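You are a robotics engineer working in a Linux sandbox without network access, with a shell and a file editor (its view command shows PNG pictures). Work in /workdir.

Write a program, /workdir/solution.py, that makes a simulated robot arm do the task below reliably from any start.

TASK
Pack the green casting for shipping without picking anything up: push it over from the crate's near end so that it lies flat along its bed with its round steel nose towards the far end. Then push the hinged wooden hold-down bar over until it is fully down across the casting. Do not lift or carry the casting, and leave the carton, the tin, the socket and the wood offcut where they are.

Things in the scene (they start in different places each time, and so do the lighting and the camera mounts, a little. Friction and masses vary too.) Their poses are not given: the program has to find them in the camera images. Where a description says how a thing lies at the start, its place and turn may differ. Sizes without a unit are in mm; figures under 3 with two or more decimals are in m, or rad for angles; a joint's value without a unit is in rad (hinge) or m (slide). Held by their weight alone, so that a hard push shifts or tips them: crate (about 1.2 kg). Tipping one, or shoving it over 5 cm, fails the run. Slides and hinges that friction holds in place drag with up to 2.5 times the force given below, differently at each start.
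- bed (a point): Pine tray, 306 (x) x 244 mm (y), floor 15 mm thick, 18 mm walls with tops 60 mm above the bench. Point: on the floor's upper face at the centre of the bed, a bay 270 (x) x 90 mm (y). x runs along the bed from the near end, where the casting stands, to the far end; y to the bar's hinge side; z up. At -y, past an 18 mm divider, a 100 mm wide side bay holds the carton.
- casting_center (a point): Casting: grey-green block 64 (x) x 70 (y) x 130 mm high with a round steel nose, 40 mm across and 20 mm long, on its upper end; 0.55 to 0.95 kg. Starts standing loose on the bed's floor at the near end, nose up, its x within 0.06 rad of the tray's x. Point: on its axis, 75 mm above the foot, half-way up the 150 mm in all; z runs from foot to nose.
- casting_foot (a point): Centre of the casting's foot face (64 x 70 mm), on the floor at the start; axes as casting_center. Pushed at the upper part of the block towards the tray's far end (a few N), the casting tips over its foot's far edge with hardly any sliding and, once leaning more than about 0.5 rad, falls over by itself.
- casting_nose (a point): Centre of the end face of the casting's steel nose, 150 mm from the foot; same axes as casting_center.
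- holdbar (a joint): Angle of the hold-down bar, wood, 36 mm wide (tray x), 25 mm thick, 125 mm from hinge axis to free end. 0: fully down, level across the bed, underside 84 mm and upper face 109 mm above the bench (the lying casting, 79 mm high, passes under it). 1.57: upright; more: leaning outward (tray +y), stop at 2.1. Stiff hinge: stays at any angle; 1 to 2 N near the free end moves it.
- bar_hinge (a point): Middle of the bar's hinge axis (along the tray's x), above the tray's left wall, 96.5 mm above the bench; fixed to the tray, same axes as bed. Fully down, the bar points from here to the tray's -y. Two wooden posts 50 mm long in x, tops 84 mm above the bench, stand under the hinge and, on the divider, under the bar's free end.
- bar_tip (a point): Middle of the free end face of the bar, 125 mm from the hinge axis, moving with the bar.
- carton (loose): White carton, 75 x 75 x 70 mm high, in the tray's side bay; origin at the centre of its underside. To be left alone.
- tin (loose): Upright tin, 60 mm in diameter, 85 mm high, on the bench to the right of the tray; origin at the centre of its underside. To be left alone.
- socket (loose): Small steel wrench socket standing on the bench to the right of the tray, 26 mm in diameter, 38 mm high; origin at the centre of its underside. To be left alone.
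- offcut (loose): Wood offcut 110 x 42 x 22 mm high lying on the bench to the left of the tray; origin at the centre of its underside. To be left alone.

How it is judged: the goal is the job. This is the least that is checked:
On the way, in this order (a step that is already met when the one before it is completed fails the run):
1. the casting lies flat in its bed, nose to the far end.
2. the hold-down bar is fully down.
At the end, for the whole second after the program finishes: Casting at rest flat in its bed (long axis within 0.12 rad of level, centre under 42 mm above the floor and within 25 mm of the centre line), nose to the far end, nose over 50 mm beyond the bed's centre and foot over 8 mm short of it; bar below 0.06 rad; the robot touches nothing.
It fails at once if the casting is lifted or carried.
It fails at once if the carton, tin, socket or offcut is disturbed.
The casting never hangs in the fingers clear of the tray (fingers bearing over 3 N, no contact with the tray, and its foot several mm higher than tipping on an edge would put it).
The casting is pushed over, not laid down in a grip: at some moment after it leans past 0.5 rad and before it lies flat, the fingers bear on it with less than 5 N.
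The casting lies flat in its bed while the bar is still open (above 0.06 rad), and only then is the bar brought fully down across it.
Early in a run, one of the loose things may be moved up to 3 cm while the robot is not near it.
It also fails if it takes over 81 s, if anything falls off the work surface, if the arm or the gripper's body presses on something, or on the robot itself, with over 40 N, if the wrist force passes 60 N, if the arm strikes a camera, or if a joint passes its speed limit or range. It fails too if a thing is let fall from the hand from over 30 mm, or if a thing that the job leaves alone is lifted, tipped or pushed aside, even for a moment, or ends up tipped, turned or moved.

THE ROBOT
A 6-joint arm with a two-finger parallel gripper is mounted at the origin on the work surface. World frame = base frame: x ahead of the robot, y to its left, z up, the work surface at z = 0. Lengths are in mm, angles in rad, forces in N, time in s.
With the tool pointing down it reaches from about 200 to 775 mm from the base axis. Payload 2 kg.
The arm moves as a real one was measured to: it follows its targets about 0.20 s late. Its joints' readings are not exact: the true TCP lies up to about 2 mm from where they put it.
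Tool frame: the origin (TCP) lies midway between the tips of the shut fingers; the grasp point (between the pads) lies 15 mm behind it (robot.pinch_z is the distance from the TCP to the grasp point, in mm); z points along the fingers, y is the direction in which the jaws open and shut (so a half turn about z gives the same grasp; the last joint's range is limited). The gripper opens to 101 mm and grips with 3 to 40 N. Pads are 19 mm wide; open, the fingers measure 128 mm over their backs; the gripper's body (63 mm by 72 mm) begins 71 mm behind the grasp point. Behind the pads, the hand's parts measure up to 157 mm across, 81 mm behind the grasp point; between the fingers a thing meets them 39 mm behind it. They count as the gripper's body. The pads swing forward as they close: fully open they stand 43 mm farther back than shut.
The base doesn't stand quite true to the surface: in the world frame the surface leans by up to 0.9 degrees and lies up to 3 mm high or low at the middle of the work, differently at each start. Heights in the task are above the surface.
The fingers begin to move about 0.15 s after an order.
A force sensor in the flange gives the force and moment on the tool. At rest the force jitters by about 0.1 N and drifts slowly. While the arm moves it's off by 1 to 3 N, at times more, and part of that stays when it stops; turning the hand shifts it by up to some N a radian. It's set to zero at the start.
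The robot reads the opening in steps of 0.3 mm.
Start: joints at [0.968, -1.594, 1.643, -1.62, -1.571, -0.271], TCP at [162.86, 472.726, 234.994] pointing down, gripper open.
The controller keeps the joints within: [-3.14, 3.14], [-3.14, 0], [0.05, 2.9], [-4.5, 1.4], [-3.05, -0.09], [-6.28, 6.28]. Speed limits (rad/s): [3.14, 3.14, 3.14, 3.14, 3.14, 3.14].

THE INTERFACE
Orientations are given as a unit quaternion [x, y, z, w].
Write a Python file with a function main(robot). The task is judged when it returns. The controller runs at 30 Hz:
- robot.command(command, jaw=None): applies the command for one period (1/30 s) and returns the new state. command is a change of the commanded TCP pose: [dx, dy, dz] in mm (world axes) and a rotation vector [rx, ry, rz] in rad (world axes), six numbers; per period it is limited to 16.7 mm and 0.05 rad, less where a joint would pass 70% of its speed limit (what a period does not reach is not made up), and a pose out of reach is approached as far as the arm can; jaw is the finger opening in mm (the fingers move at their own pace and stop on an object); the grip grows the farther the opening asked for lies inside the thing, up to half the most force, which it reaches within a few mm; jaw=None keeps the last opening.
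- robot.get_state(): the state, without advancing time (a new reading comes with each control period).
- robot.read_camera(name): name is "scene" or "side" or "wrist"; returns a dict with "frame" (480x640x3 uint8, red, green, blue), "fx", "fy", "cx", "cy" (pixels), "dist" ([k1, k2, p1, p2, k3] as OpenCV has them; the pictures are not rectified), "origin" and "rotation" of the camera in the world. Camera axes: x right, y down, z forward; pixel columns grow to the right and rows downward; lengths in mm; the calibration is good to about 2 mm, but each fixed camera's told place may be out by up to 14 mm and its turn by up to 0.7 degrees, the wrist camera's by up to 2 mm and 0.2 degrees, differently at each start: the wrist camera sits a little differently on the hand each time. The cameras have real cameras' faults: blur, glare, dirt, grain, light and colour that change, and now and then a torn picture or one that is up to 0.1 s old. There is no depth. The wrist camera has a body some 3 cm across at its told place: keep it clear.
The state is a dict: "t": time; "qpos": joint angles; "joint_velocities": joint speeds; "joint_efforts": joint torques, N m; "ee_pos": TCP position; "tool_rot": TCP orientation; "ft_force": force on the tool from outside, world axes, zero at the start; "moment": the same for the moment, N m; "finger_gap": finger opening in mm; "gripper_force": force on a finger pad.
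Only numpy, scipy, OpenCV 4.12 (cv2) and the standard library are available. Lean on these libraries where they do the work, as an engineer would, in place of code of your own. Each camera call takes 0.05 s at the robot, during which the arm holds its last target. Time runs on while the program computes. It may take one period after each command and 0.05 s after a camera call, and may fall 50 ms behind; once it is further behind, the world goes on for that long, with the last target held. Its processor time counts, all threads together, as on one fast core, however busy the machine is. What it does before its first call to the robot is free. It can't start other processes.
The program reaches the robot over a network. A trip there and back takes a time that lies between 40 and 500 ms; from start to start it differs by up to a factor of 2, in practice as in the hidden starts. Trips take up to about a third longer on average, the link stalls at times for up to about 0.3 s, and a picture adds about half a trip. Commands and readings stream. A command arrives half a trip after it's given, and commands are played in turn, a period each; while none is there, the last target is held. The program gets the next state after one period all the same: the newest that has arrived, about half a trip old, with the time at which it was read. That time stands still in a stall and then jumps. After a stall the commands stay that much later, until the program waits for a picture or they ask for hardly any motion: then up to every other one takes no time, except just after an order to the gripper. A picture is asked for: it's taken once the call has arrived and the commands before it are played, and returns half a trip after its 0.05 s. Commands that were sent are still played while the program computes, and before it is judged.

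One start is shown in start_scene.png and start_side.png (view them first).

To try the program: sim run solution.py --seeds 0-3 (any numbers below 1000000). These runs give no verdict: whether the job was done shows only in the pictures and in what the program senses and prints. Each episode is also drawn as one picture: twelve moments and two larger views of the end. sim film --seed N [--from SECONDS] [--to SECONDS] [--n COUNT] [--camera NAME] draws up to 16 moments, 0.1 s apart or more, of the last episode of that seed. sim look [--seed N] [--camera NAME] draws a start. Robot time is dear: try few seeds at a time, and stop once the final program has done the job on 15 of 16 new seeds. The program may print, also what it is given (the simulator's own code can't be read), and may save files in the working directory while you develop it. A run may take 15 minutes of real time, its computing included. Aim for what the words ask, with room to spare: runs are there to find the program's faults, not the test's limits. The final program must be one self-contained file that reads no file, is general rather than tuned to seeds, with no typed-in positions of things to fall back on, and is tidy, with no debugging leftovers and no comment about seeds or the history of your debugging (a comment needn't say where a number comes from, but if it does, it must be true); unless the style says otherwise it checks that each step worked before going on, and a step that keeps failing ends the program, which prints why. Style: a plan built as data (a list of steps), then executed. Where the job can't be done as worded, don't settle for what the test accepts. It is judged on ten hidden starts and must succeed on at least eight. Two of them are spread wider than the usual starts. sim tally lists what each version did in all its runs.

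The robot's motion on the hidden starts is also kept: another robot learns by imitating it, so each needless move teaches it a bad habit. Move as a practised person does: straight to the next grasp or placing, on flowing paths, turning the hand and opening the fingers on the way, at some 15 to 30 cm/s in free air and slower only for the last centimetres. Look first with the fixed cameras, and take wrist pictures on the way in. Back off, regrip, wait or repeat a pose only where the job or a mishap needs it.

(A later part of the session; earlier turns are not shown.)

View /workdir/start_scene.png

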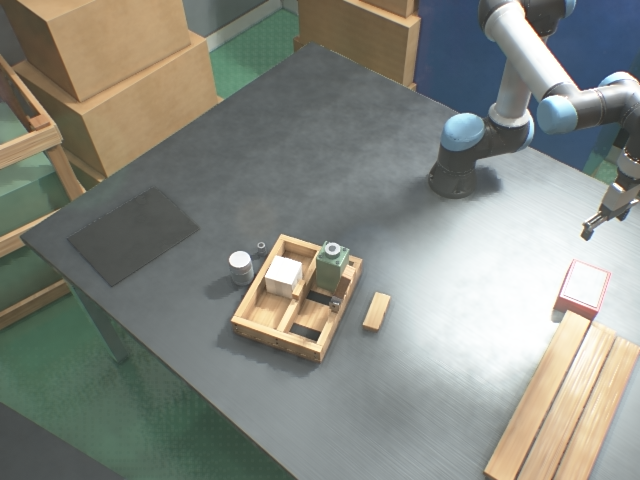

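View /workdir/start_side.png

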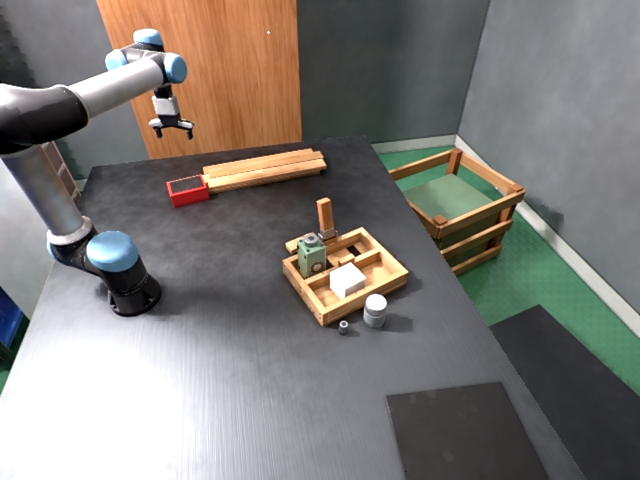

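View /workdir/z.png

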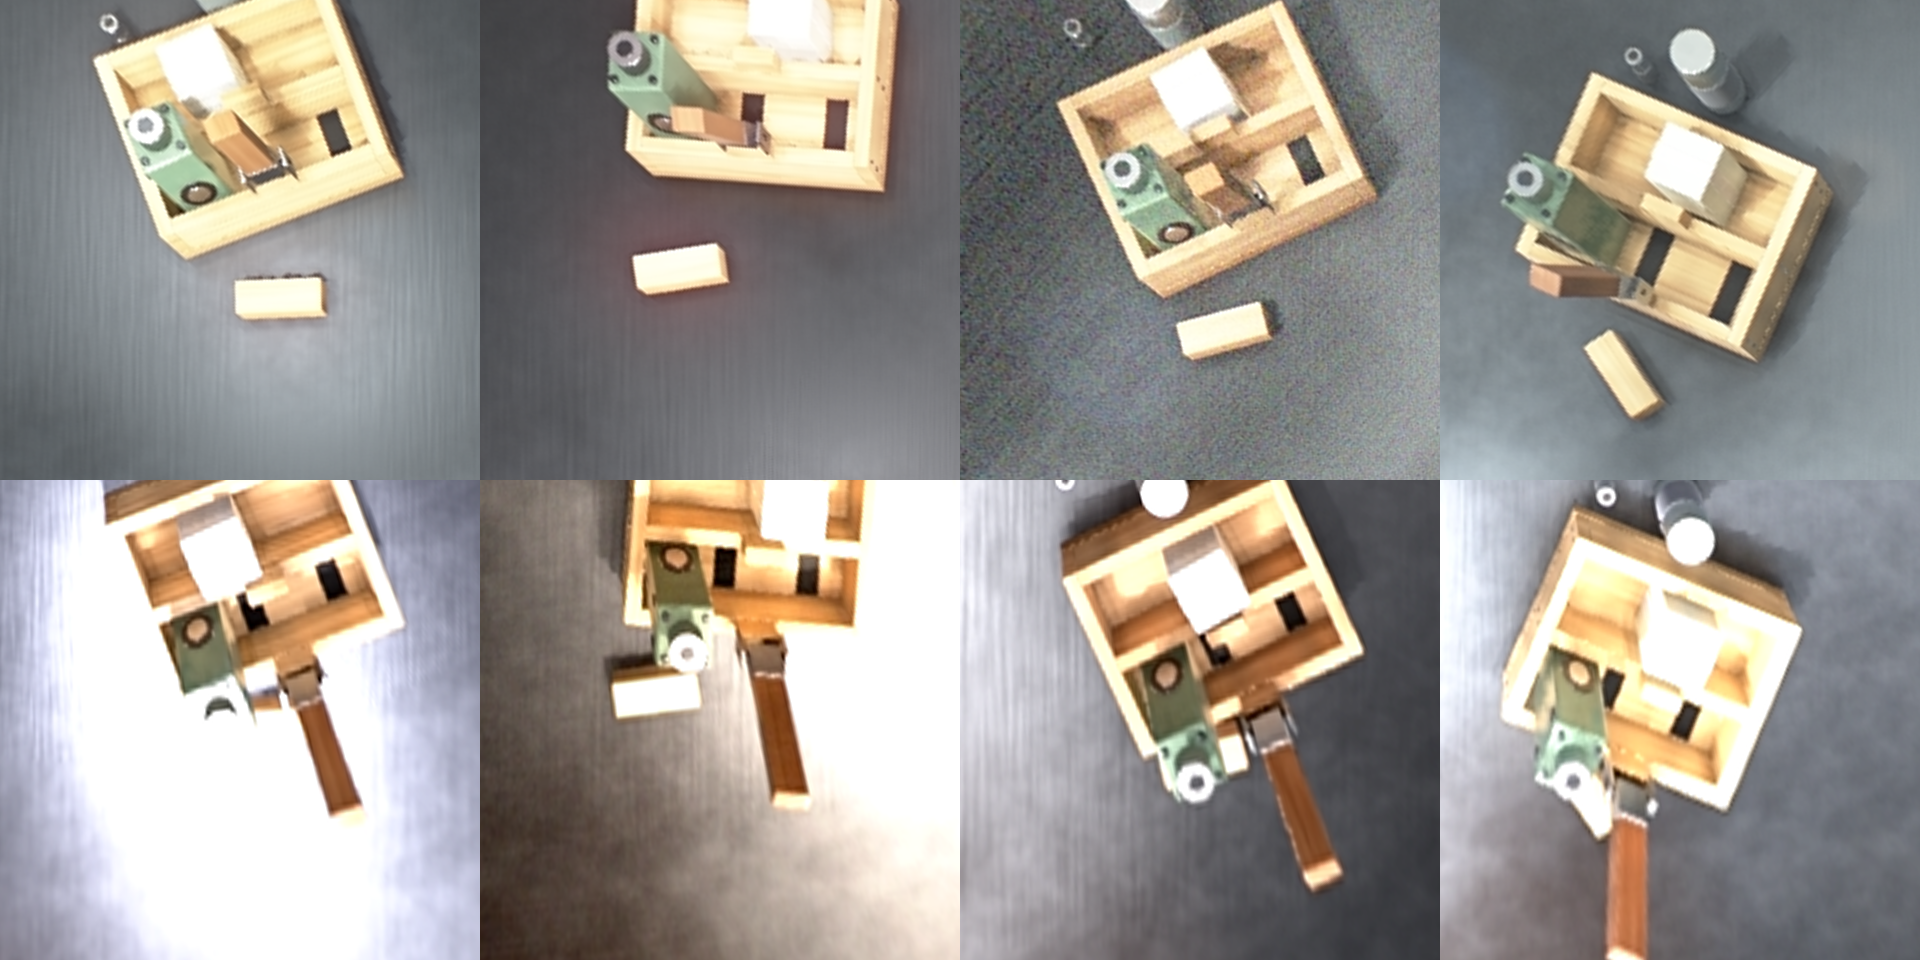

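```bash
cd /workdir; cat > explore.py <<'E'
import cv2, numpy as np, pickle
from scipy.spatial.transform import Rotation as Rot
exec(open('/workdir/v0.py').read())
def rz(a): return Rot.from_rotvec([0,0,a]).as_matrix()
def coarse(v):
    px=6.;n=200;c=(520,0)
    t=top(v,45,px,c,n).astype(np.float32)
    w=cv2.GaussianBlur((t[...,0]-t[...,2])/(t[...,0]+t[...,2]+40),(0,0),1)
    w-=np.median(w); w=np.clip(w/(0.4*np.percentile(w,97)),0,1).astype(np.float32)
    g=np.arange(-42,43)*px; X,Y=np.meshgrid(g,g); best=(-9,)
    for a in np.arange(-1.2,1.2,0.06):
        d=np.maximum(abs(X*np.cos(a)+Y*np.sin(a))-153,abs(-X*np.sin(a)+Y*np.cos(a))-122)
        i=(d<0)&(d>-30); o=(d>6)&(d<40)
        r=cv2.matchTemplate(w,(i/i.sum()-o/o.sum()).astype(np.float32),cv2.TM_CCORR)
        _,m,_,l=cv2.minMaxLoc(r)
        if m>best[0]: best=(m,np.array([c[0]+(l[0]+42-(n-1)/2)*px,c[1]+(l[1]+42-(n-1)/2)*px,0])+rz(a)@[0,59,0],a)
    return best
def main(robot):
    s=robot.get_state(); d={n:robot.read_camera(n) for n in ("scene","side")}
    a=coarse(View(d['scene'])); print(a,coarse(View(d['side'])))
    _,o,yaw=a; R=rz(yaw)
    cur=[np.array(s['ee_pos']),Rot.from_quat(s['tool_rot'])]
    Rt=Rot.from_matrix(R@np.array([[0,1,0],[1,0,0],[0,0,-1.]]))
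    def go(p,T):
        dp=o+R@np.array(p)-cur[0]; dr=(Rt*cur[1].inv()).as_rotvec(); u=np.linspace(0,1,int(T*30)); u=np.diff(u*u*(3-2*u))
        for k in u: robot.command(np.r_[dp*k,dr*k],0)
        cur[:]=[cur[0]+dp,Rt]
    def snap(k):
        d[k]=robot.read_camera('wrist'); d[k+'s']=robot.get_state()
    go([-160,0,270],2.8); snap('w0a'); snap('w0'); 
    d['side2']=robot.read_camera('side')
    go([-45,0,275],1.); snap('w1a'); snap('w1')
    d['coarse']=a
    pickle.dump(d,open('/workdir/data/e_%d.pkl'%int(abs(d['scene']['origin'][0])*1000),'wb'))
    for k in('w0a','w0','w1a','w1'): print(k,d[k]['origin'],d[k+'s']['ee_pos'],d[k+'s']['t'])
E
sim run explore.py --seeds 1-2; python3 -c "
import pickle,glob,cv2,numpy as np
D=[pickle.load(open(f,'rb')) for f in sorted(glob.glob('data/e_*'))]
cv2.imwrite('z.png',cv2.resize(np.vstack([np.hstack([d[k]['frame'] for k in ('w0','w1','side2')]) for d in D])[...,::-1],None,fx=1,fy=1))"
```

View /workdir/z.png

```text
seed 1: ran (7.76 s)
  peaks (forces smoothed over 0.04 s; joint_speed as a share of its limit): {'wrist_N': 0.55, 'joint_speed': 0.42}
  printed:
    (0.5876447558403015, array([579.75502864,  25.33270044,   0.        ]), np.float64(0.48000000000000154)) (0.6523483991622925, array([534.94213327, -33.12775252,   0.        ]), np.float64(0.4200000000000015))
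    w0a [414.02788123  50.28934878 443.0079326 ] [436.55606417 -46.03558262 269.79625458] 3.8083
    w0 [417.16615789  41.33538754 443.578117  ] [437.80896403 -48.50655768 269.99420332] 4.2083
    w1a [507.44294742  87.74122995 448.17025733] [537.14984146   3.0852909  274.84967935] 5.9667
    w1 [518.96558475  94.03009913 448.57314207] [539.78052245   4.52595075 274.99170985] 6.35
seed 2: ran (7.39 s)
  peaks (forces smoothed over 0.04 s; joint_speed as a share of its limit): {'wrist_N': 0.67, 'joint_speed': 0.66}
  printed:
    (0.534431517124176, array([ 583.39062373, -152.36192427,    0.        ]), np.float64(1.1400000000000021)) (0.5556182861328125, array([ 633.78417976, -151.7820874 ,    0.        ]), np.float64(-0.3599999999999992))
    w0a [ 441.10340506 -224.70929216  443.13573342] [ 514.9198226  -294.07205891  269.80571149] 3.675
    w0 [ 445.19269062 -238.94368632  443.54814595] [ 516.51626134 -297.61572236  269.98300077] 4.0083
    w1a [ 487.95418629 -147.25905785  448.05343989] [ 562.96294922 -196.99195934  274.8527715 ] 5.6583
    w1 [ 492.88798916 -136.15854994  448.56477943] [ 564.55218284 -193.36345801  274.99970617] 6.0
seed 1 drawn, picture: /workdir/pics/film_6_1.png
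seed 2 drawn, picture: /workdir/pics/film_6_2.png
2 run
```

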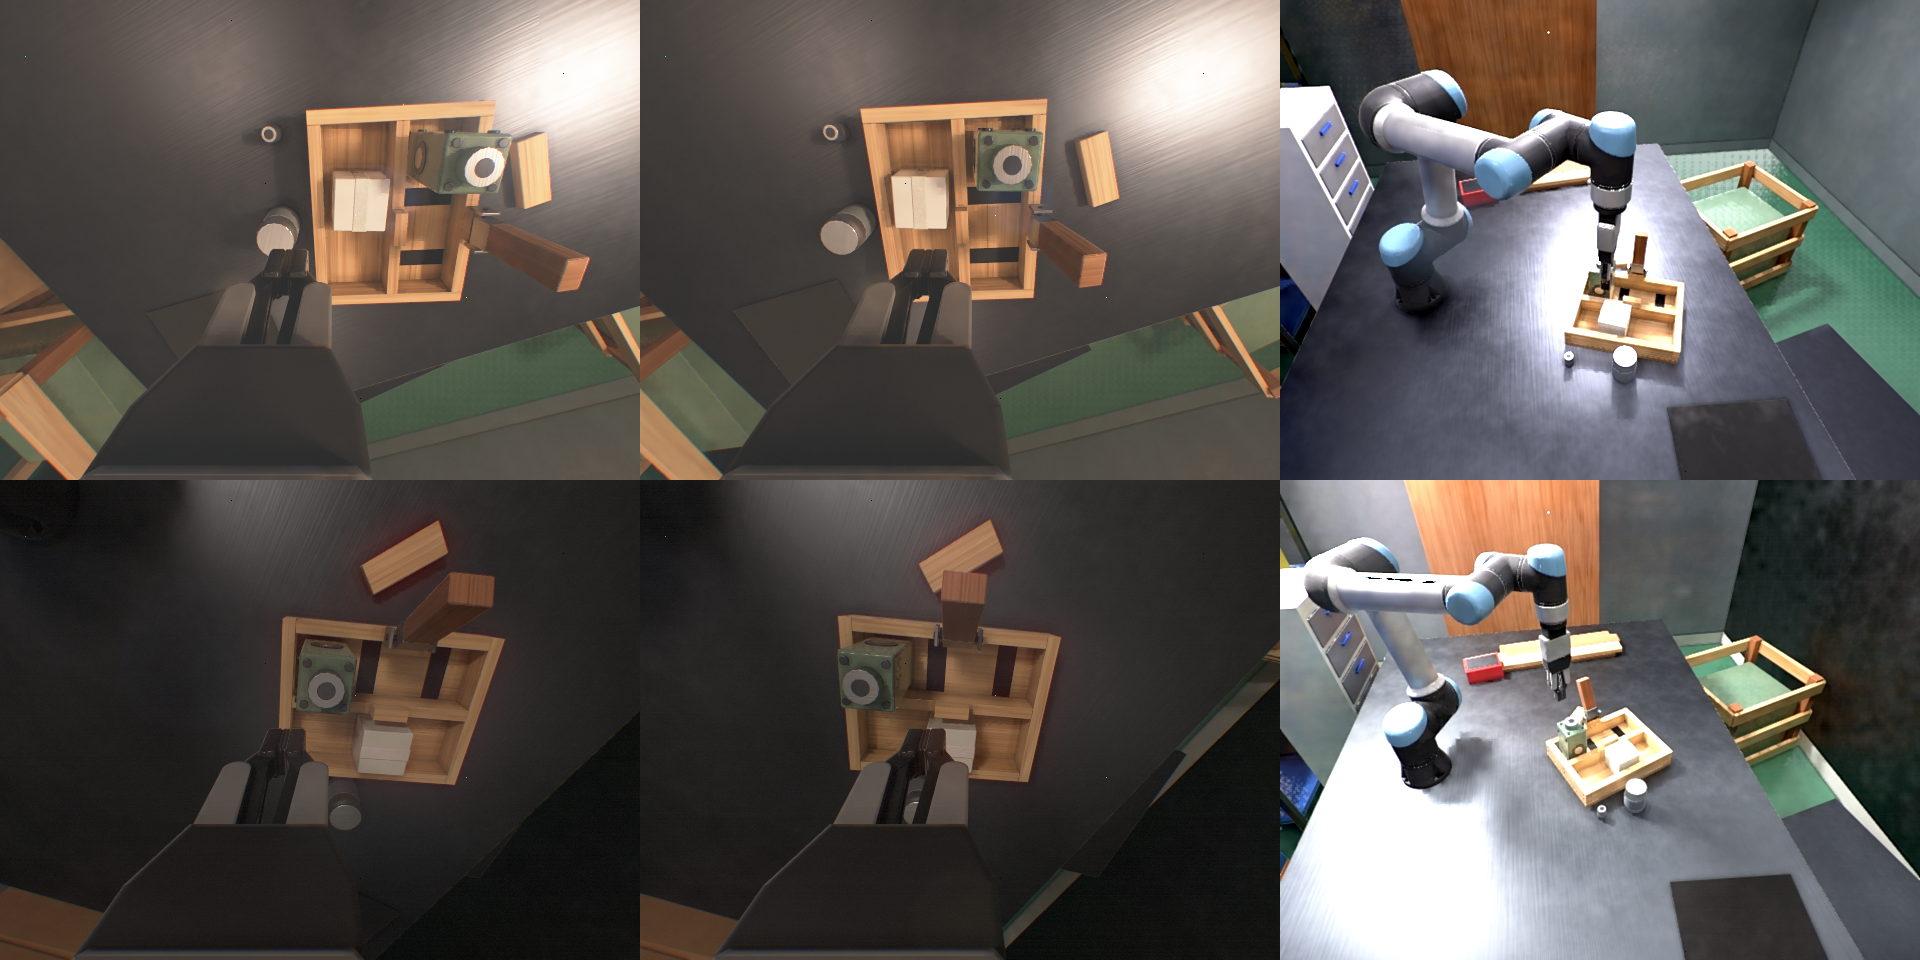

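```bash
cd /workdir; python3 -c "
import pickle,glob,cv2,numpy as np
D=[pickle.load(open(f,'rb')) for f in sorted(glob.glob('data/e_*'))]
a=D[0]['w0']['frame'][80:330,290:600];b=D[0]['w1']['frame'][80:330,200:510];c=D[1]['w0']['frame'][70:320,230:540];d=D[1]['w1']['frame'][70:320,170:480]
im=np.vstack([np.hstack([a,b]),cv2.convertScaleAbs(np.hstack([c,d]),alpha=1.7)])
cv2.imwrite('z.png',cv2.resize(im[...,::-1],None,fx=3,fy=3,interpolation=cv2.INTER_CUBIC))"
```

View /workdir/z.png

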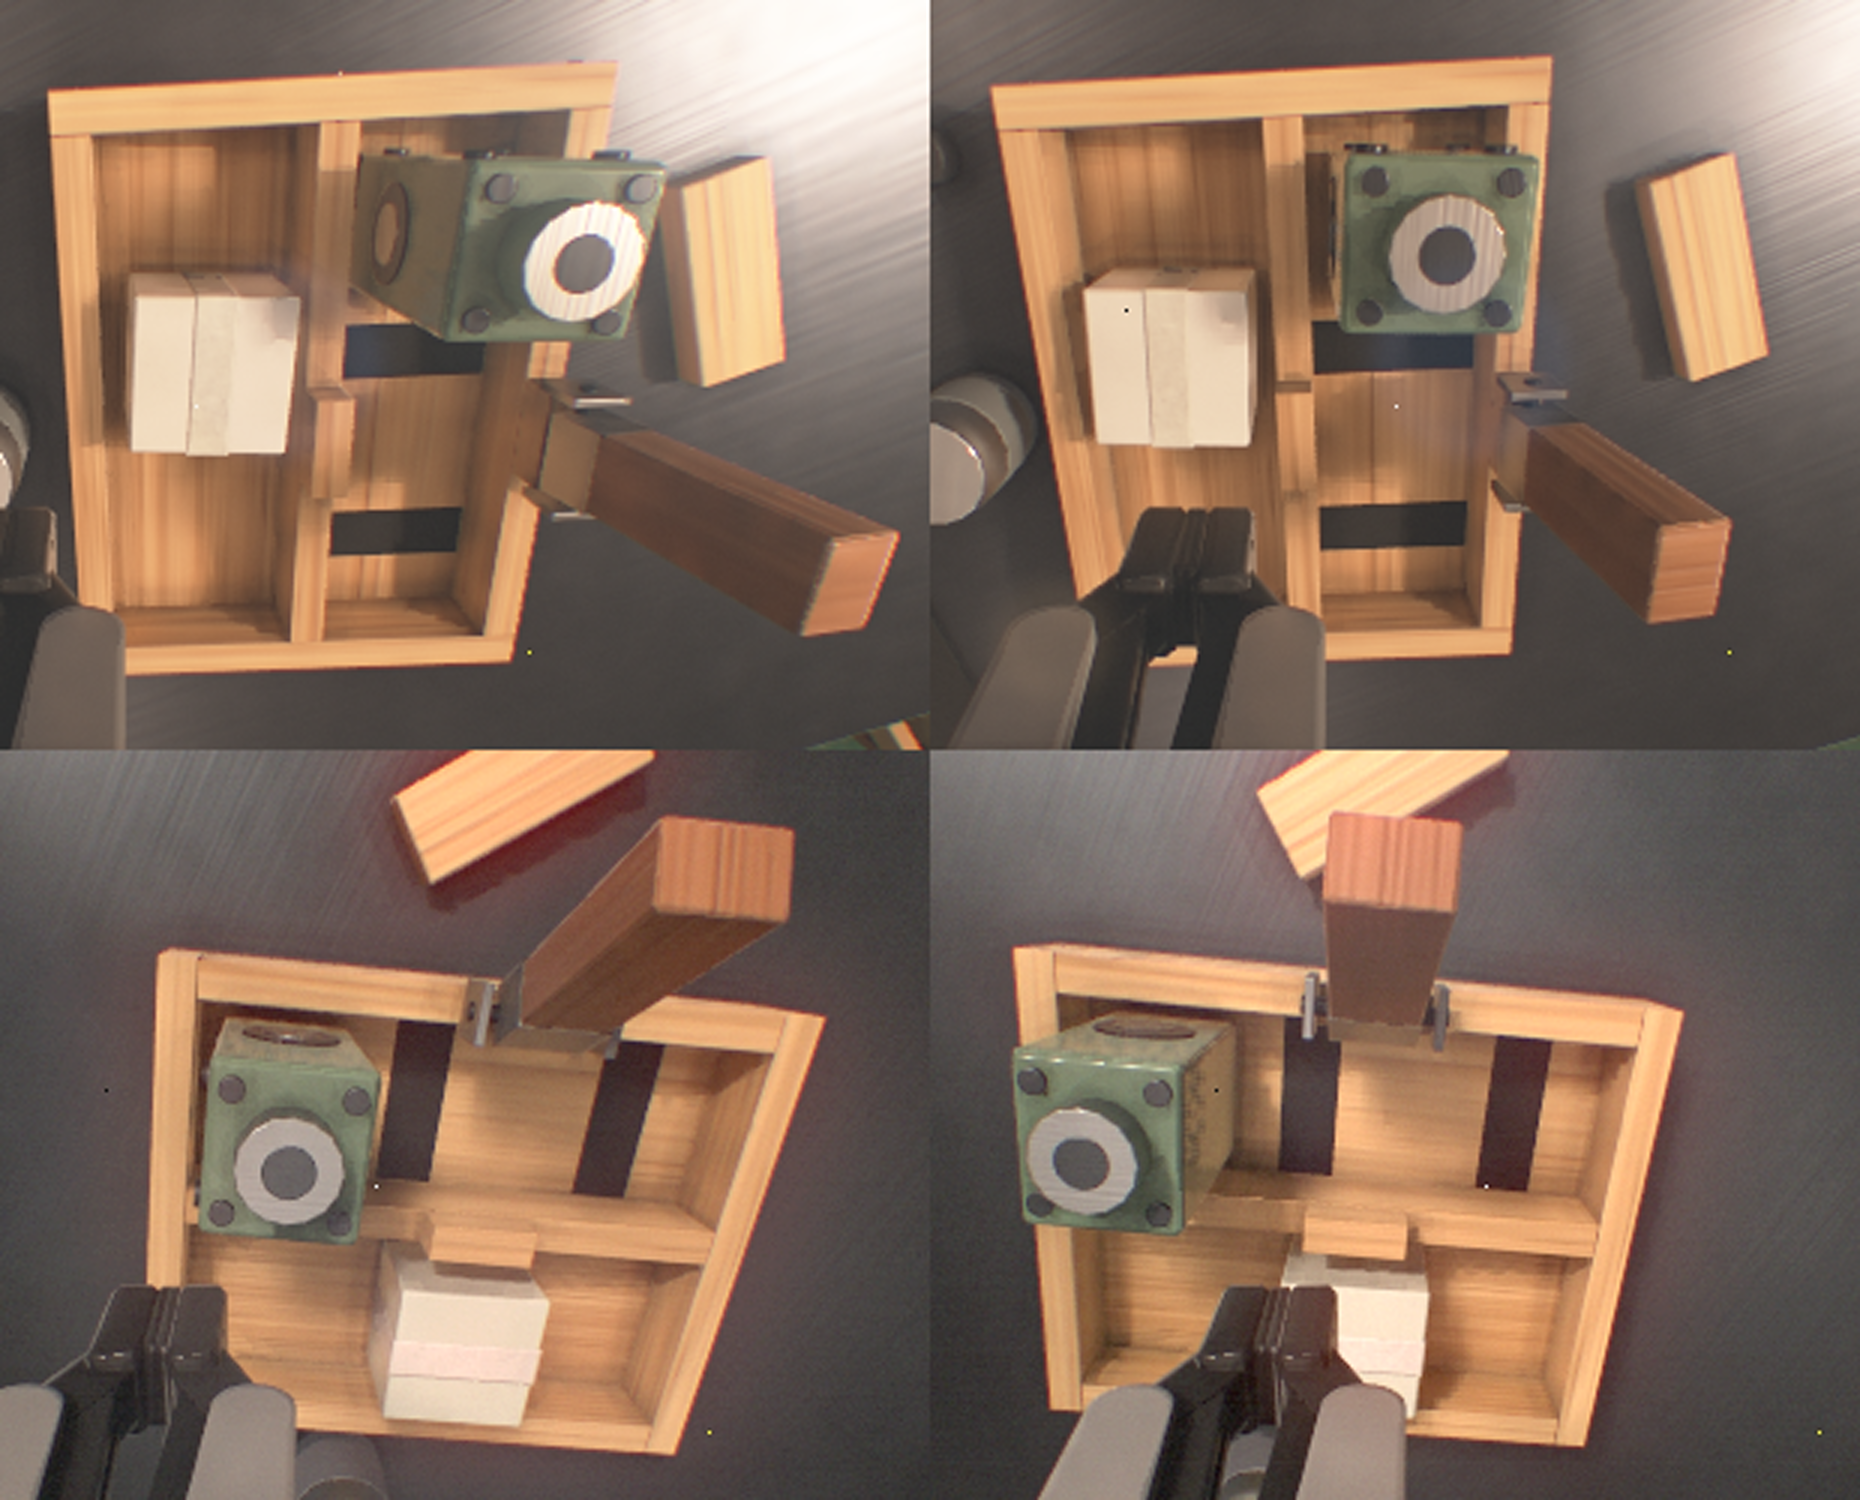

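```bash
cd /workdir; cat > vis.py <<'E'
import cv2
import numpy as np
from scipy.spatial.transform import Rotation

cv2.setNumThreads(1)

# ---------------------------------------------------------------- geometry
# Tray frame: origin on the bench under the bed's centre, x to the far end, y to the hinge side.
FLOOR, RIM, POST_TOP = 15.0, 60.0, 84.0
TRAY_X, TRAY_Y = (-153.0, 153.0), (-181.0, 63.0)
BAY_X, BED_Y, SIDE_BAY_Y = (-135.0, 135.0), (-45.0, 45.0), (-163.0, -63.0)
BLOCK_X, BLOCK_Y, BLOCK_Z = 64.0, 70.0, 130.0
NOSE_RADIUS, CASTING_LENGTH = 20.0, 150.0
HINGE_Y, HINGE_Z = 54.0, 96.5
BAR_LENGTH, BAR_WIDTH, BAR_THICK, BAR_STOP = 125.0, 36.0, 25.0, 2.1

# The scene is one vector: the tray in the world; the casting's tipping edge, turn and lean in
# the tray; the hinge's place along the tray and the bar's angle.
X, Y, Z, YAW, ROLL, PITCH, EDGE_X, EDGE_Y, TURN, LEAN, HINGE_X, ANGLE = range(12)
TRAY_POSE = [X, Y, Z, YAW, ROLL, PITCH]
CASTING_POSE = [EDGE_X, EDGE_Y, TURN, LEAN]
BAR_POSE = [HINGE_X, ANGLE]


def turn(axis, angle):
    """Rotation matrices about a coordinate axis, for an angle or an array of angles."""
    angle = np.asarray(angle, float)
    return Rotation.from_rotvec(angle[..., None] * np.eye(3)[axis]).as_matrix()


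def place(part, scene):
    """Rotation and origin of a part in the world, for a scene or a stack of scenes."""
    s = scene.T
    zero = 0 * s[X]
    rot = turn(2, s[YAW]) @ turn(0, s[ROLL]) @ turn(1, s[PITCH])
    local_rot, offset = {
        "tray": lambda: (np.eye(3), [zero, zero, zero]),
        "posts": lambda: (np.eye(3), [s[HINGE_X], zero, zero]),
        "bar": lambda: (turn(0, -s[ANGLE]), [s[HINGE_X], zero + HINGE_Y, zero + HINGE_Z]),
        "casting": lambda: (turn(2, s[TURN]) @ turn(1, s[LEAN]), [s[EDGE_X], s[EDGE_Y], zero + FLOOR]),
    }[part]()
    return rot @ local_rot, scene[..., :3] + (rot @ np.stack(offset, -1)[..., None])[..., 0]


def to_world(part, scene, points):
    rot, origin = place(part, scene)
    return np.asarray(points, float) @ rot.swapaxes(-1, -2) + origin[..., None, :]


def rectangle(xs, ys, z):
    corners = [(xs[0], ys[0], z), (xs[1], ys[0], z), (xs[1], ys[1], z), (xs[0], ys[1], z)]
    return list(zip(corners, corners[1:] + corners[:1]))


def box_edges(xs, ys, zs):
    uprights = [((x, y, zs[0]), (x, y, zs[1])) for x in xs for y in ys]
    return rectangle(xs, ys, zs[0]) + rectangle(xs, ys, zs[1]) + uprights


def circle(x, radius, z):
    ring = [(x + radius * np.cos(a), radius * np.sin(a), z) for a in np.linspace(0, 2 * np.pi, 17)]
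    return list(zip(ring, ring[1:]))


def sample(edges, spacing):
    """Points along the edges, and for each a second point 1 mm further along its edge."""
    points, ahead = [], []
    for a, b in np.array(edges, float):
        length = np.linalg.norm(b - a)
        count = max(1, round(length / spacing))
        points.append(a + np.outer((np.arange(count) + 0.5) / count, b - a))
        ahead.append(points[-1] + (b - a) / length)
    return np.vstack(points), np.vstack(ahead)


BLOCK = ((-BLOCK_X, 0), (-BLOCK_Y / 2, BLOCK_Y / 2), (0, BLOCK_Z))
BAR = ((-BAR_WIDTH / 2, BAR_WIDTH / 2), (-BAR_LENGTH, 0), (-BAR_THICK / 2, BAR_THICK / 2))
POSTS = [((-25, 25), ys, (RIM, POST_TOP)) for ys in ((BED_Y[1], TRAY_Y[1]), (SIDE_BAY_Y[1], BED_Y[0]))]
SOLIDS = {
    "tray": [(TRAY_X, TRAY_Y, (0, FLOOR))]
    + [(xs, TRAY_Y, (0, RIM)) for xs in ((TRAY_X[0], BAY_X[0]), (BAY_X[1], TRAY_X[1]))]
    + [(TRAY_X, ys, (0, RIM)) for ys in ((TRAY_Y[0], SIDE_BAY_Y[0]), (SIDE_BAY_Y[1], BED_Y[0]), (BED_Y[1], TRAY_Y[1]))],
    "posts": POSTS,
    "bar": [BAR],
    "casting": [BLOCK, ((-BLOCK_X / 2 - 17, -BLOCK_X / 2 + 17), (-17, 17), (BLOCK_Z, CASTING_LENGTH))],
}
EDGES = {
    "tray": sample(box_edges(TRAY_X, TRAY_Y, (0, RIM))
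                   + rectangle(BAY_X, BED_Y, RIM) + rectangle(BAY_X, SIDE_BAY_Y, RIM), 10),
    "posts": sample([edge for xs, ys, _ in POSTS for edge in rectangle(xs, ys, POST_TOP)], 8),
    "bar": sample([(a, b) for a, b in box_edges(*BAR) if a[1] < 0 or b[1] < 0], 5),
    "casting": sample(box_edges(*BLOCK) + circle(-BLOCK_X / 2, NOSE_RADIUS, CASTING_LENGTH), 6),
}
# The shut hand in the tool frame, as it hides things from the wrist camera.
HAND = [((-12, 12), (-17, 17), (-45, 2)), ((-18, 18), (-32, 32), (-90, -40)), ((-34, 34), (-40, 40), (-200, -84))]


# ------------------------------------------------------------------ vision
def hidden(eye, points, rot, origin, boxes):
    """Which points have one of the boxes (given in the frame rot, origin) between them and the eye."""
    start = (eye - origin) @ rot
    rays = (points - eye) @ rot + 1e-9
    limits = np.array(boxes, float) + [0.4, -0.4]
    crossings = (limits - start[:, None]) / rays[:, None, :, None]
    enter, leave = crossings.min(-1).max(-1), crossings.max(-1).min(-1)
    return ((enter < leave) & (enter < 1) & (leave > 0)).any(-1)


class View:
    """One calibrated picture, and the means to match the scene's edges to it."""

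    def __init__(self, shot, hand=None):
        self.focal = np.array([shot["fx"], shot["fy"]])
        self.centre = np.array([shot["cx"], shot["cy"]])
        self.dist = shot["dist"]
        self.eye = np.array(shot["origin"], float)
        self.rot = Rotation.from_quat(shot["rotation"]).as_matrix()
        self.hand = hand
        self.image = cv2.GaussianBlur(shot["frame"].astype(np.float32), (0, 0), 0.8)
        # Edge direction as a doubled angle; its length nears 1 where the edge stands out of the grain.
        gx, gy = cv2.Sobel(self.image, -1, 1, 0), cv2.Sobel(self.image, -1, 0, 1)
        xx, yy, xy = (cv2.transform(g, np.ones((1, 3))) for g in (gx * gx, gy * gy, gx * gy))
        grain = 6 * np.median((xx + yy)[::4, ::4]) + 300
        self.edges = cv2.merge([xx - yy, 2 * xy]) / (xx + yy + np.float32(grain))[..., None]

    def project(self, points):
        local = (points - self.eye) @ self.rot
        flat = local[..., :2] / np.maximum(local[..., 2:], 1)
        x, y = flat[..., 0], flat[..., 1]
        k1, k2, p1, p2, k3 = self.dist
        r = np.minimum(x * x + y * y, 1.5)
        gain = 1 + r * (k1 + r * (k2 + r * k3))
        return self.centre + self.focal * np.stack([x * gain + 2 * p1 * x * y + p2 * (r + 2 * x * x),
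                                                    y * gain + 2 * p2 * x * y + p1 * (r + 2 * y * y)], -1)

    @staticmethod
    def read(image, pixels):
        return cv2.remap(image, pixels.astype(np.float32), None, cv2.INTER_LINEAR)

    def visible(self, scene, points):
        blocked = [hidden(self.eye, points, *place(part, scene), boxes) for part, boxes in SOLIDS.items()]
        if self.hand is not None:
            blocked.append(hidden(self.eye, points, *self.hand, HAND))
        pixels = self.project(points)
        inside = ((pixels > 3) & (pixels < np.array(self.image.shape[1::-1]) - 4)).all(-1)
        return inside & ~np.any(blocked, 0)

    def outline(self, part, scene):
        """The part's edge points in sight (in its own frame) and their normals in the picture."""
        points, ahead = (to_world(part, scene, p) for p in EDGES[part])
        seen = self.visible(scene, points)
        along = self.project(ahead[seen]) - self.project(points[seen])
        along /= np.linalg.norm(along, axis=1, keepdims=True) + 1e-9
        return EDGES[part][0][seen], along[:, ::-1] * [1, -1]

    def agreement(self, edges, pixels, normals):
        doubled = np.stack([normals[:, 0] ** 2 - normals[:, 1] ** 2, 2 * normals[:, 0] * normals[:, 1]], -1)
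        return (self.read(edges, pixels) * doubled).sum(-1)

    def score(self, part, scene):
        """How well the part's outline lies on edges of the picture: about 0 by chance, 1 at best."""
        points, normals = self.outline(part, scene)
        if len(points) < 10:
            return 0.0
        return float(self.agreement(self.edges, self.project(to_world(part, scene, points))[None], normals).mean())

    def search(self, part, scene, offsets):
        """The best scene on a grid of offsets {index: values} small enough to leave the outline alike."""
        points, normals = self.outline(part, scene)
        if len(points) < 10:
            return scene
        grid = np.stack(np.meshgrid(*offsets.values()), -1).reshape(-1, len(offsets))
        scenes = np.tile(scene, (len(grid), 1))
        scenes[:, list(offsets)] += grid
        stride = 1 + len(points) // 120
        pixels = self.project(to_world(part, scenes, points[::stride]))
        edges = cv2.GaussianBlur(self.edges, (0, 0), 1.0)
        return scenes[self.agreement(edges, pixels, normals[::stride]).mean(-1).argmax()]

    def fit(self, parts, scene, spread, reaches=(4, 3, 2, 2)):
        """Pull the outlines onto the nearest edges, freeing the entries {index: prior deviation}."""
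        free, sigma = list(spread), np.array(list(spread.values()), float)
        start, scene = scene, scene.copy()
        outlines = [(part, *self.outline(part, scene)) for part in parts]
        normals = np.vstack([n for _, _, n in outlines])
        if len(normals) < 10:
            return scene
        nudges = np.vstack([np.zeros(len(scene)), 1e-4 * np.eye(len(scene))[free]])
        for reach in reaches:
            pixels = self.project(np.concatenate([to_world(part, scene + nudges, points)
                                                  for part, points, _ in outlines], 1))
            jacobian = ((pixels[1:] - pixels[0]) * normals).sum(-1).T / 1e-4
            steps = np.arange(-reach - 0.5, reach + 0.6, 0.25)
            profile = self.read(self.image, pixels[0] + steps[:, None, None] * normals)
            contrast = np.linalg.norm(profile[4:] - profile[:-4], axis=-1)
            steps = steps[2:-2]
            best = (contrast * np.exp(-0.5 * (steps[:, None] / (1.5 * reach)) ** 2)).argmax(0)
            miss = steps[best]
            trust = self.agreement(self.edges, (pixels[0] + miss[:, None] * normals)[None], normals)[0]
            trust = np.clip(trust, 0, 1) * (abs(miss) < reach)
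            change = np.zeros(len(free))
            for _ in range(4):
                weight = trust / (1 + ((miss - jacobian @ change) / (0.3 * reach)) ** 2)
                weighted = jacobian.T * weight
                change = np.linalg.solve(weighted @ jacobian + np.diag(sigma ** -2),
                                         weighted @ miss + (start - scene)[free] / sigma ** 2)
            scene[free] += change
        return scene


def span(limit, step):
    return np.arange(-round(limit / step), round(limit / step) + 1) * step


def tray_candidates(view):
    """Tray-sized patches of wood colour within the arm's reach, in a top view of the bench."""
    cell = 8.0
    xs, ys = np.arange(0, 1100, cell), np.arange(-800, 800, cell)
    gx, gy = np.meshgrid(xs, ys)
    top = view.read(view.image, view.project(np.stack([gx, gy, 0 * gx + 0.75 * RIM], -1)))
    wood = (top[..., 0] - top[..., 2]) / (top[..., 0] + top[..., 2] + 40)
    wood -= np.median(wood)
    wood = np.clip(wood / (0.4 * np.percentile(wood, 98) + 1e-3), 0, 1).astype(np.float32)
    in_reach = abs(np.hypot(gx, gy) - 525) < 325
    u, v = np.meshgrid(span(240, cell), span(240, cell))
    found = []
    for yaw in span(np.pi / 2, 0.08):
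        outside = np.maximum(abs(u * np.cos(yaw) + v * np.sin(yaw)) - np.ptp(TRAY_X) / 2,
                             abs(v * np.cos(yaw) - u * np.sin(yaw)) - np.ptp(TRAY_Y) / 2)
        walls, bench = (outside > -30) & (outside < 0), (outside > 6) & (outside < 40)
        match = cv2.filter2D(wood, -1, (walls / walls.sum() - bench / bench.sum()).astype(np.float32)) * in_reach
        _, value, _, (col, row) = cv2.minMaxLoc(match)
        scene = np.zeros(12)
        scene[:3] = [xs[col], ys[row], 0] - turn(2, yaw) @ [0, np.mean(TRAY_Y), 0]
        scene[[YAW, EDGE_X, ANGLE]] = yaw, BAY_X[0] + BLOCK_X, np.pi / 2
        found.append((value, scene))
    picked = []
    for _, scene in sorted(found, key=lambda item: -item[0]):
        if all(abs(scene[YAW] - other[YAW]) > 0.3 for other in picked):
            picked.append(scene)
    return picked[:4]


def find_tray(view):
    """The tray as one fixed camera sees it, and the match's score."""
    results = []
    for scene in tray_candidates(view):
        scene = view.search("tray", scene, {X: span(25, 5), Y: span(25, 5), YAW: span(0.16, 0.04)})
        scene = view.fit(["tray"], scene, {X: 20, Y: 20, YAW: 0.1}, (3, 2))
        results.append((view.score("tray", scene), scene))
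    return max(results, key=lambda item: item[0])


def best_of(view, part, scenes):
    return max(scenes, key=lambda scene: view.score(part, scene))


def changed(scene, values):
    scene = scene.copy()
    scene[list(values)] = list(values.values())
    return scene


def locate_tray(view, scene, doubt):
    scene = view.search("tray", scene, {X: span(doubt, 3), Y: span(doubt, 3), YAW: span(0.03, 0.03)})
    return view.fit(["tray"], scene, {X: 10, Y: 10, Z: 4, YAW: 0.05, ROLL: 0.006, PITCH: 0.006})


def locate_bar(view, scene, angles):
    scene = best_of(view, "bar", [view.search("bar", changed(scene, {ANGLE: angle}),
                                              {HINGE_X: span(40, 2), ANGLE: span(0.1, 0.02)}) for angle in angles])
    return view.fit(["bar", "posts"], scene, {HINGE_X: 5, ANGLE: 0.1})


def locate_casting(view, scene):
    scene = view.search("casting", scene, {EDGE_X: span(40, 2), EDGE_Y: span(10, 2), TURN: span(0.05, 0.05)})
    return view.fit(["casting"], scene, {EDGE_X: 5, EDGE_Y: 5, TURN: 0.05})
E
cat > t1.py <<'E'
from vis import *
import pickle,glob,time
np.set_printoptions(precision=3,suppress=True,linewidth=200)
def draw(v,frame,s,k=3,size=(330,260)):
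    im=cv2.resize(frame,None,fx=k,fy=k,interpolation=cv2.INTER_CUBIC)
    for p,c in zip(EDGES,[(0,255,255),(255,0,255),(0,0,255),(255,0,0)]):
        for u in v.project(to_world(p,s,v.outline(p,s)[0])): cv2.circle(im,tuple(np.round((u+.5)*k-.5).astype(int)),1,c,-1)
    c=v.project(to_world('tray',s,[[0,-30,80]]))[0]*k
    return cv2.getRectSubPix(im,(size[0]*k,size[1]*k),tuple(c))[...,::-1]
if __name__=='__main__':
  for f in sorted(glob.glob('data/c_*')):
    d=pickle.load(open(f,'rb'))
    for n in ('scene','side'):
        t=time.process_time(); v=View(d[n]); r=find_tray(v); print(f,n,round(r[0],2),r[1][:4],round(time.process_time()-t,2))
  ims=[]
  for f in sorted(glob.glob('data/e_*')):
    d=pickle.load(open(f,'rb')); s0=find_tray(View(d['scene']))[1]
    for n in ('w0','w1'):
        st=d[n+'s'];t=time.process_time()
        v=View(d[n],(Rotation.from_quat(st['tool_rot']).as_matrix(),st['ee_pos']))
        s=locate_tray(v,s0,36); s=locate_casting(v,s); s=locate_bar(v,s,np.arange(1.4,2.1,.2))
        print(n,s,[round(v.score(p,s),2) for p in EDGES],round(time.process_time()-t,2)); ims.append(draw(v,d[n]['frame'],s))
  cv2.imwrite('z.png',np.vstack([np.hstack(ims[:2]),np.hstack(ims[2:])]))
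E
OPENBLAS_NUM_THREADS=1 python3 t1.py
```

View /workdir/z.png

```text
data/c_1228789.pkl scene 0.73 [ 621.079 -114.22     0.      -0.361] 0.63
data/c_1228789.pkl side 0.67 [ 638.434 -126.748    0.      -0.363] 0.61
data/c_1232032.pkl scene 0.23 [ 749.758 -201.803    0.      -1.499] 0.54
data/c_1232032.pkl side 0.64 [ 636.899 -168.479    0.       0.076] 0.55
data/c_1262755.pkl scene 0.76 [637.007 -72.218   0.     -0.435] 0.57
data/c_1262755.pkl side 0.78 [641.242 -76.773   0.     -0.438] 0.59
data/c_1266725.pkl scene 0.8 [558.346  16.246   0.      0.411] 0.57
data/c_1266725.pkl side 0.72 [543.099  -3.347   0.      0.396] 0.56
w0 [ 630.777 -136.937   -0.352   -0.383    0.004   -0.003  -54.442   -0.579   -0.074    0.      10.012    1.723] [0.88, 0.64, 0.83, 0.59] 0.31
w1 [ 629.483 -135.718   -0.349   -0.383    0.002   -0.003  -53.928  -11.112   -0.008    0.      10.143    1.718] [0.86, 0.62, 0.77, 0.46] 0.16
w0 [545.171   5.085   0.384   0.389  -0.003   0.002 -59.05   -2.283  -0.016   0.     11.314   1.979] [0.86, 0.74, 0.72, 0.72] 0.15
w1 [544.28    6.749   1.158   0.39   -0.002   0.001 -59.281  -1.166   0.009   0.     10.936   1.982] [0.87, 0.77, 0.5, 0.56] 0.15
```

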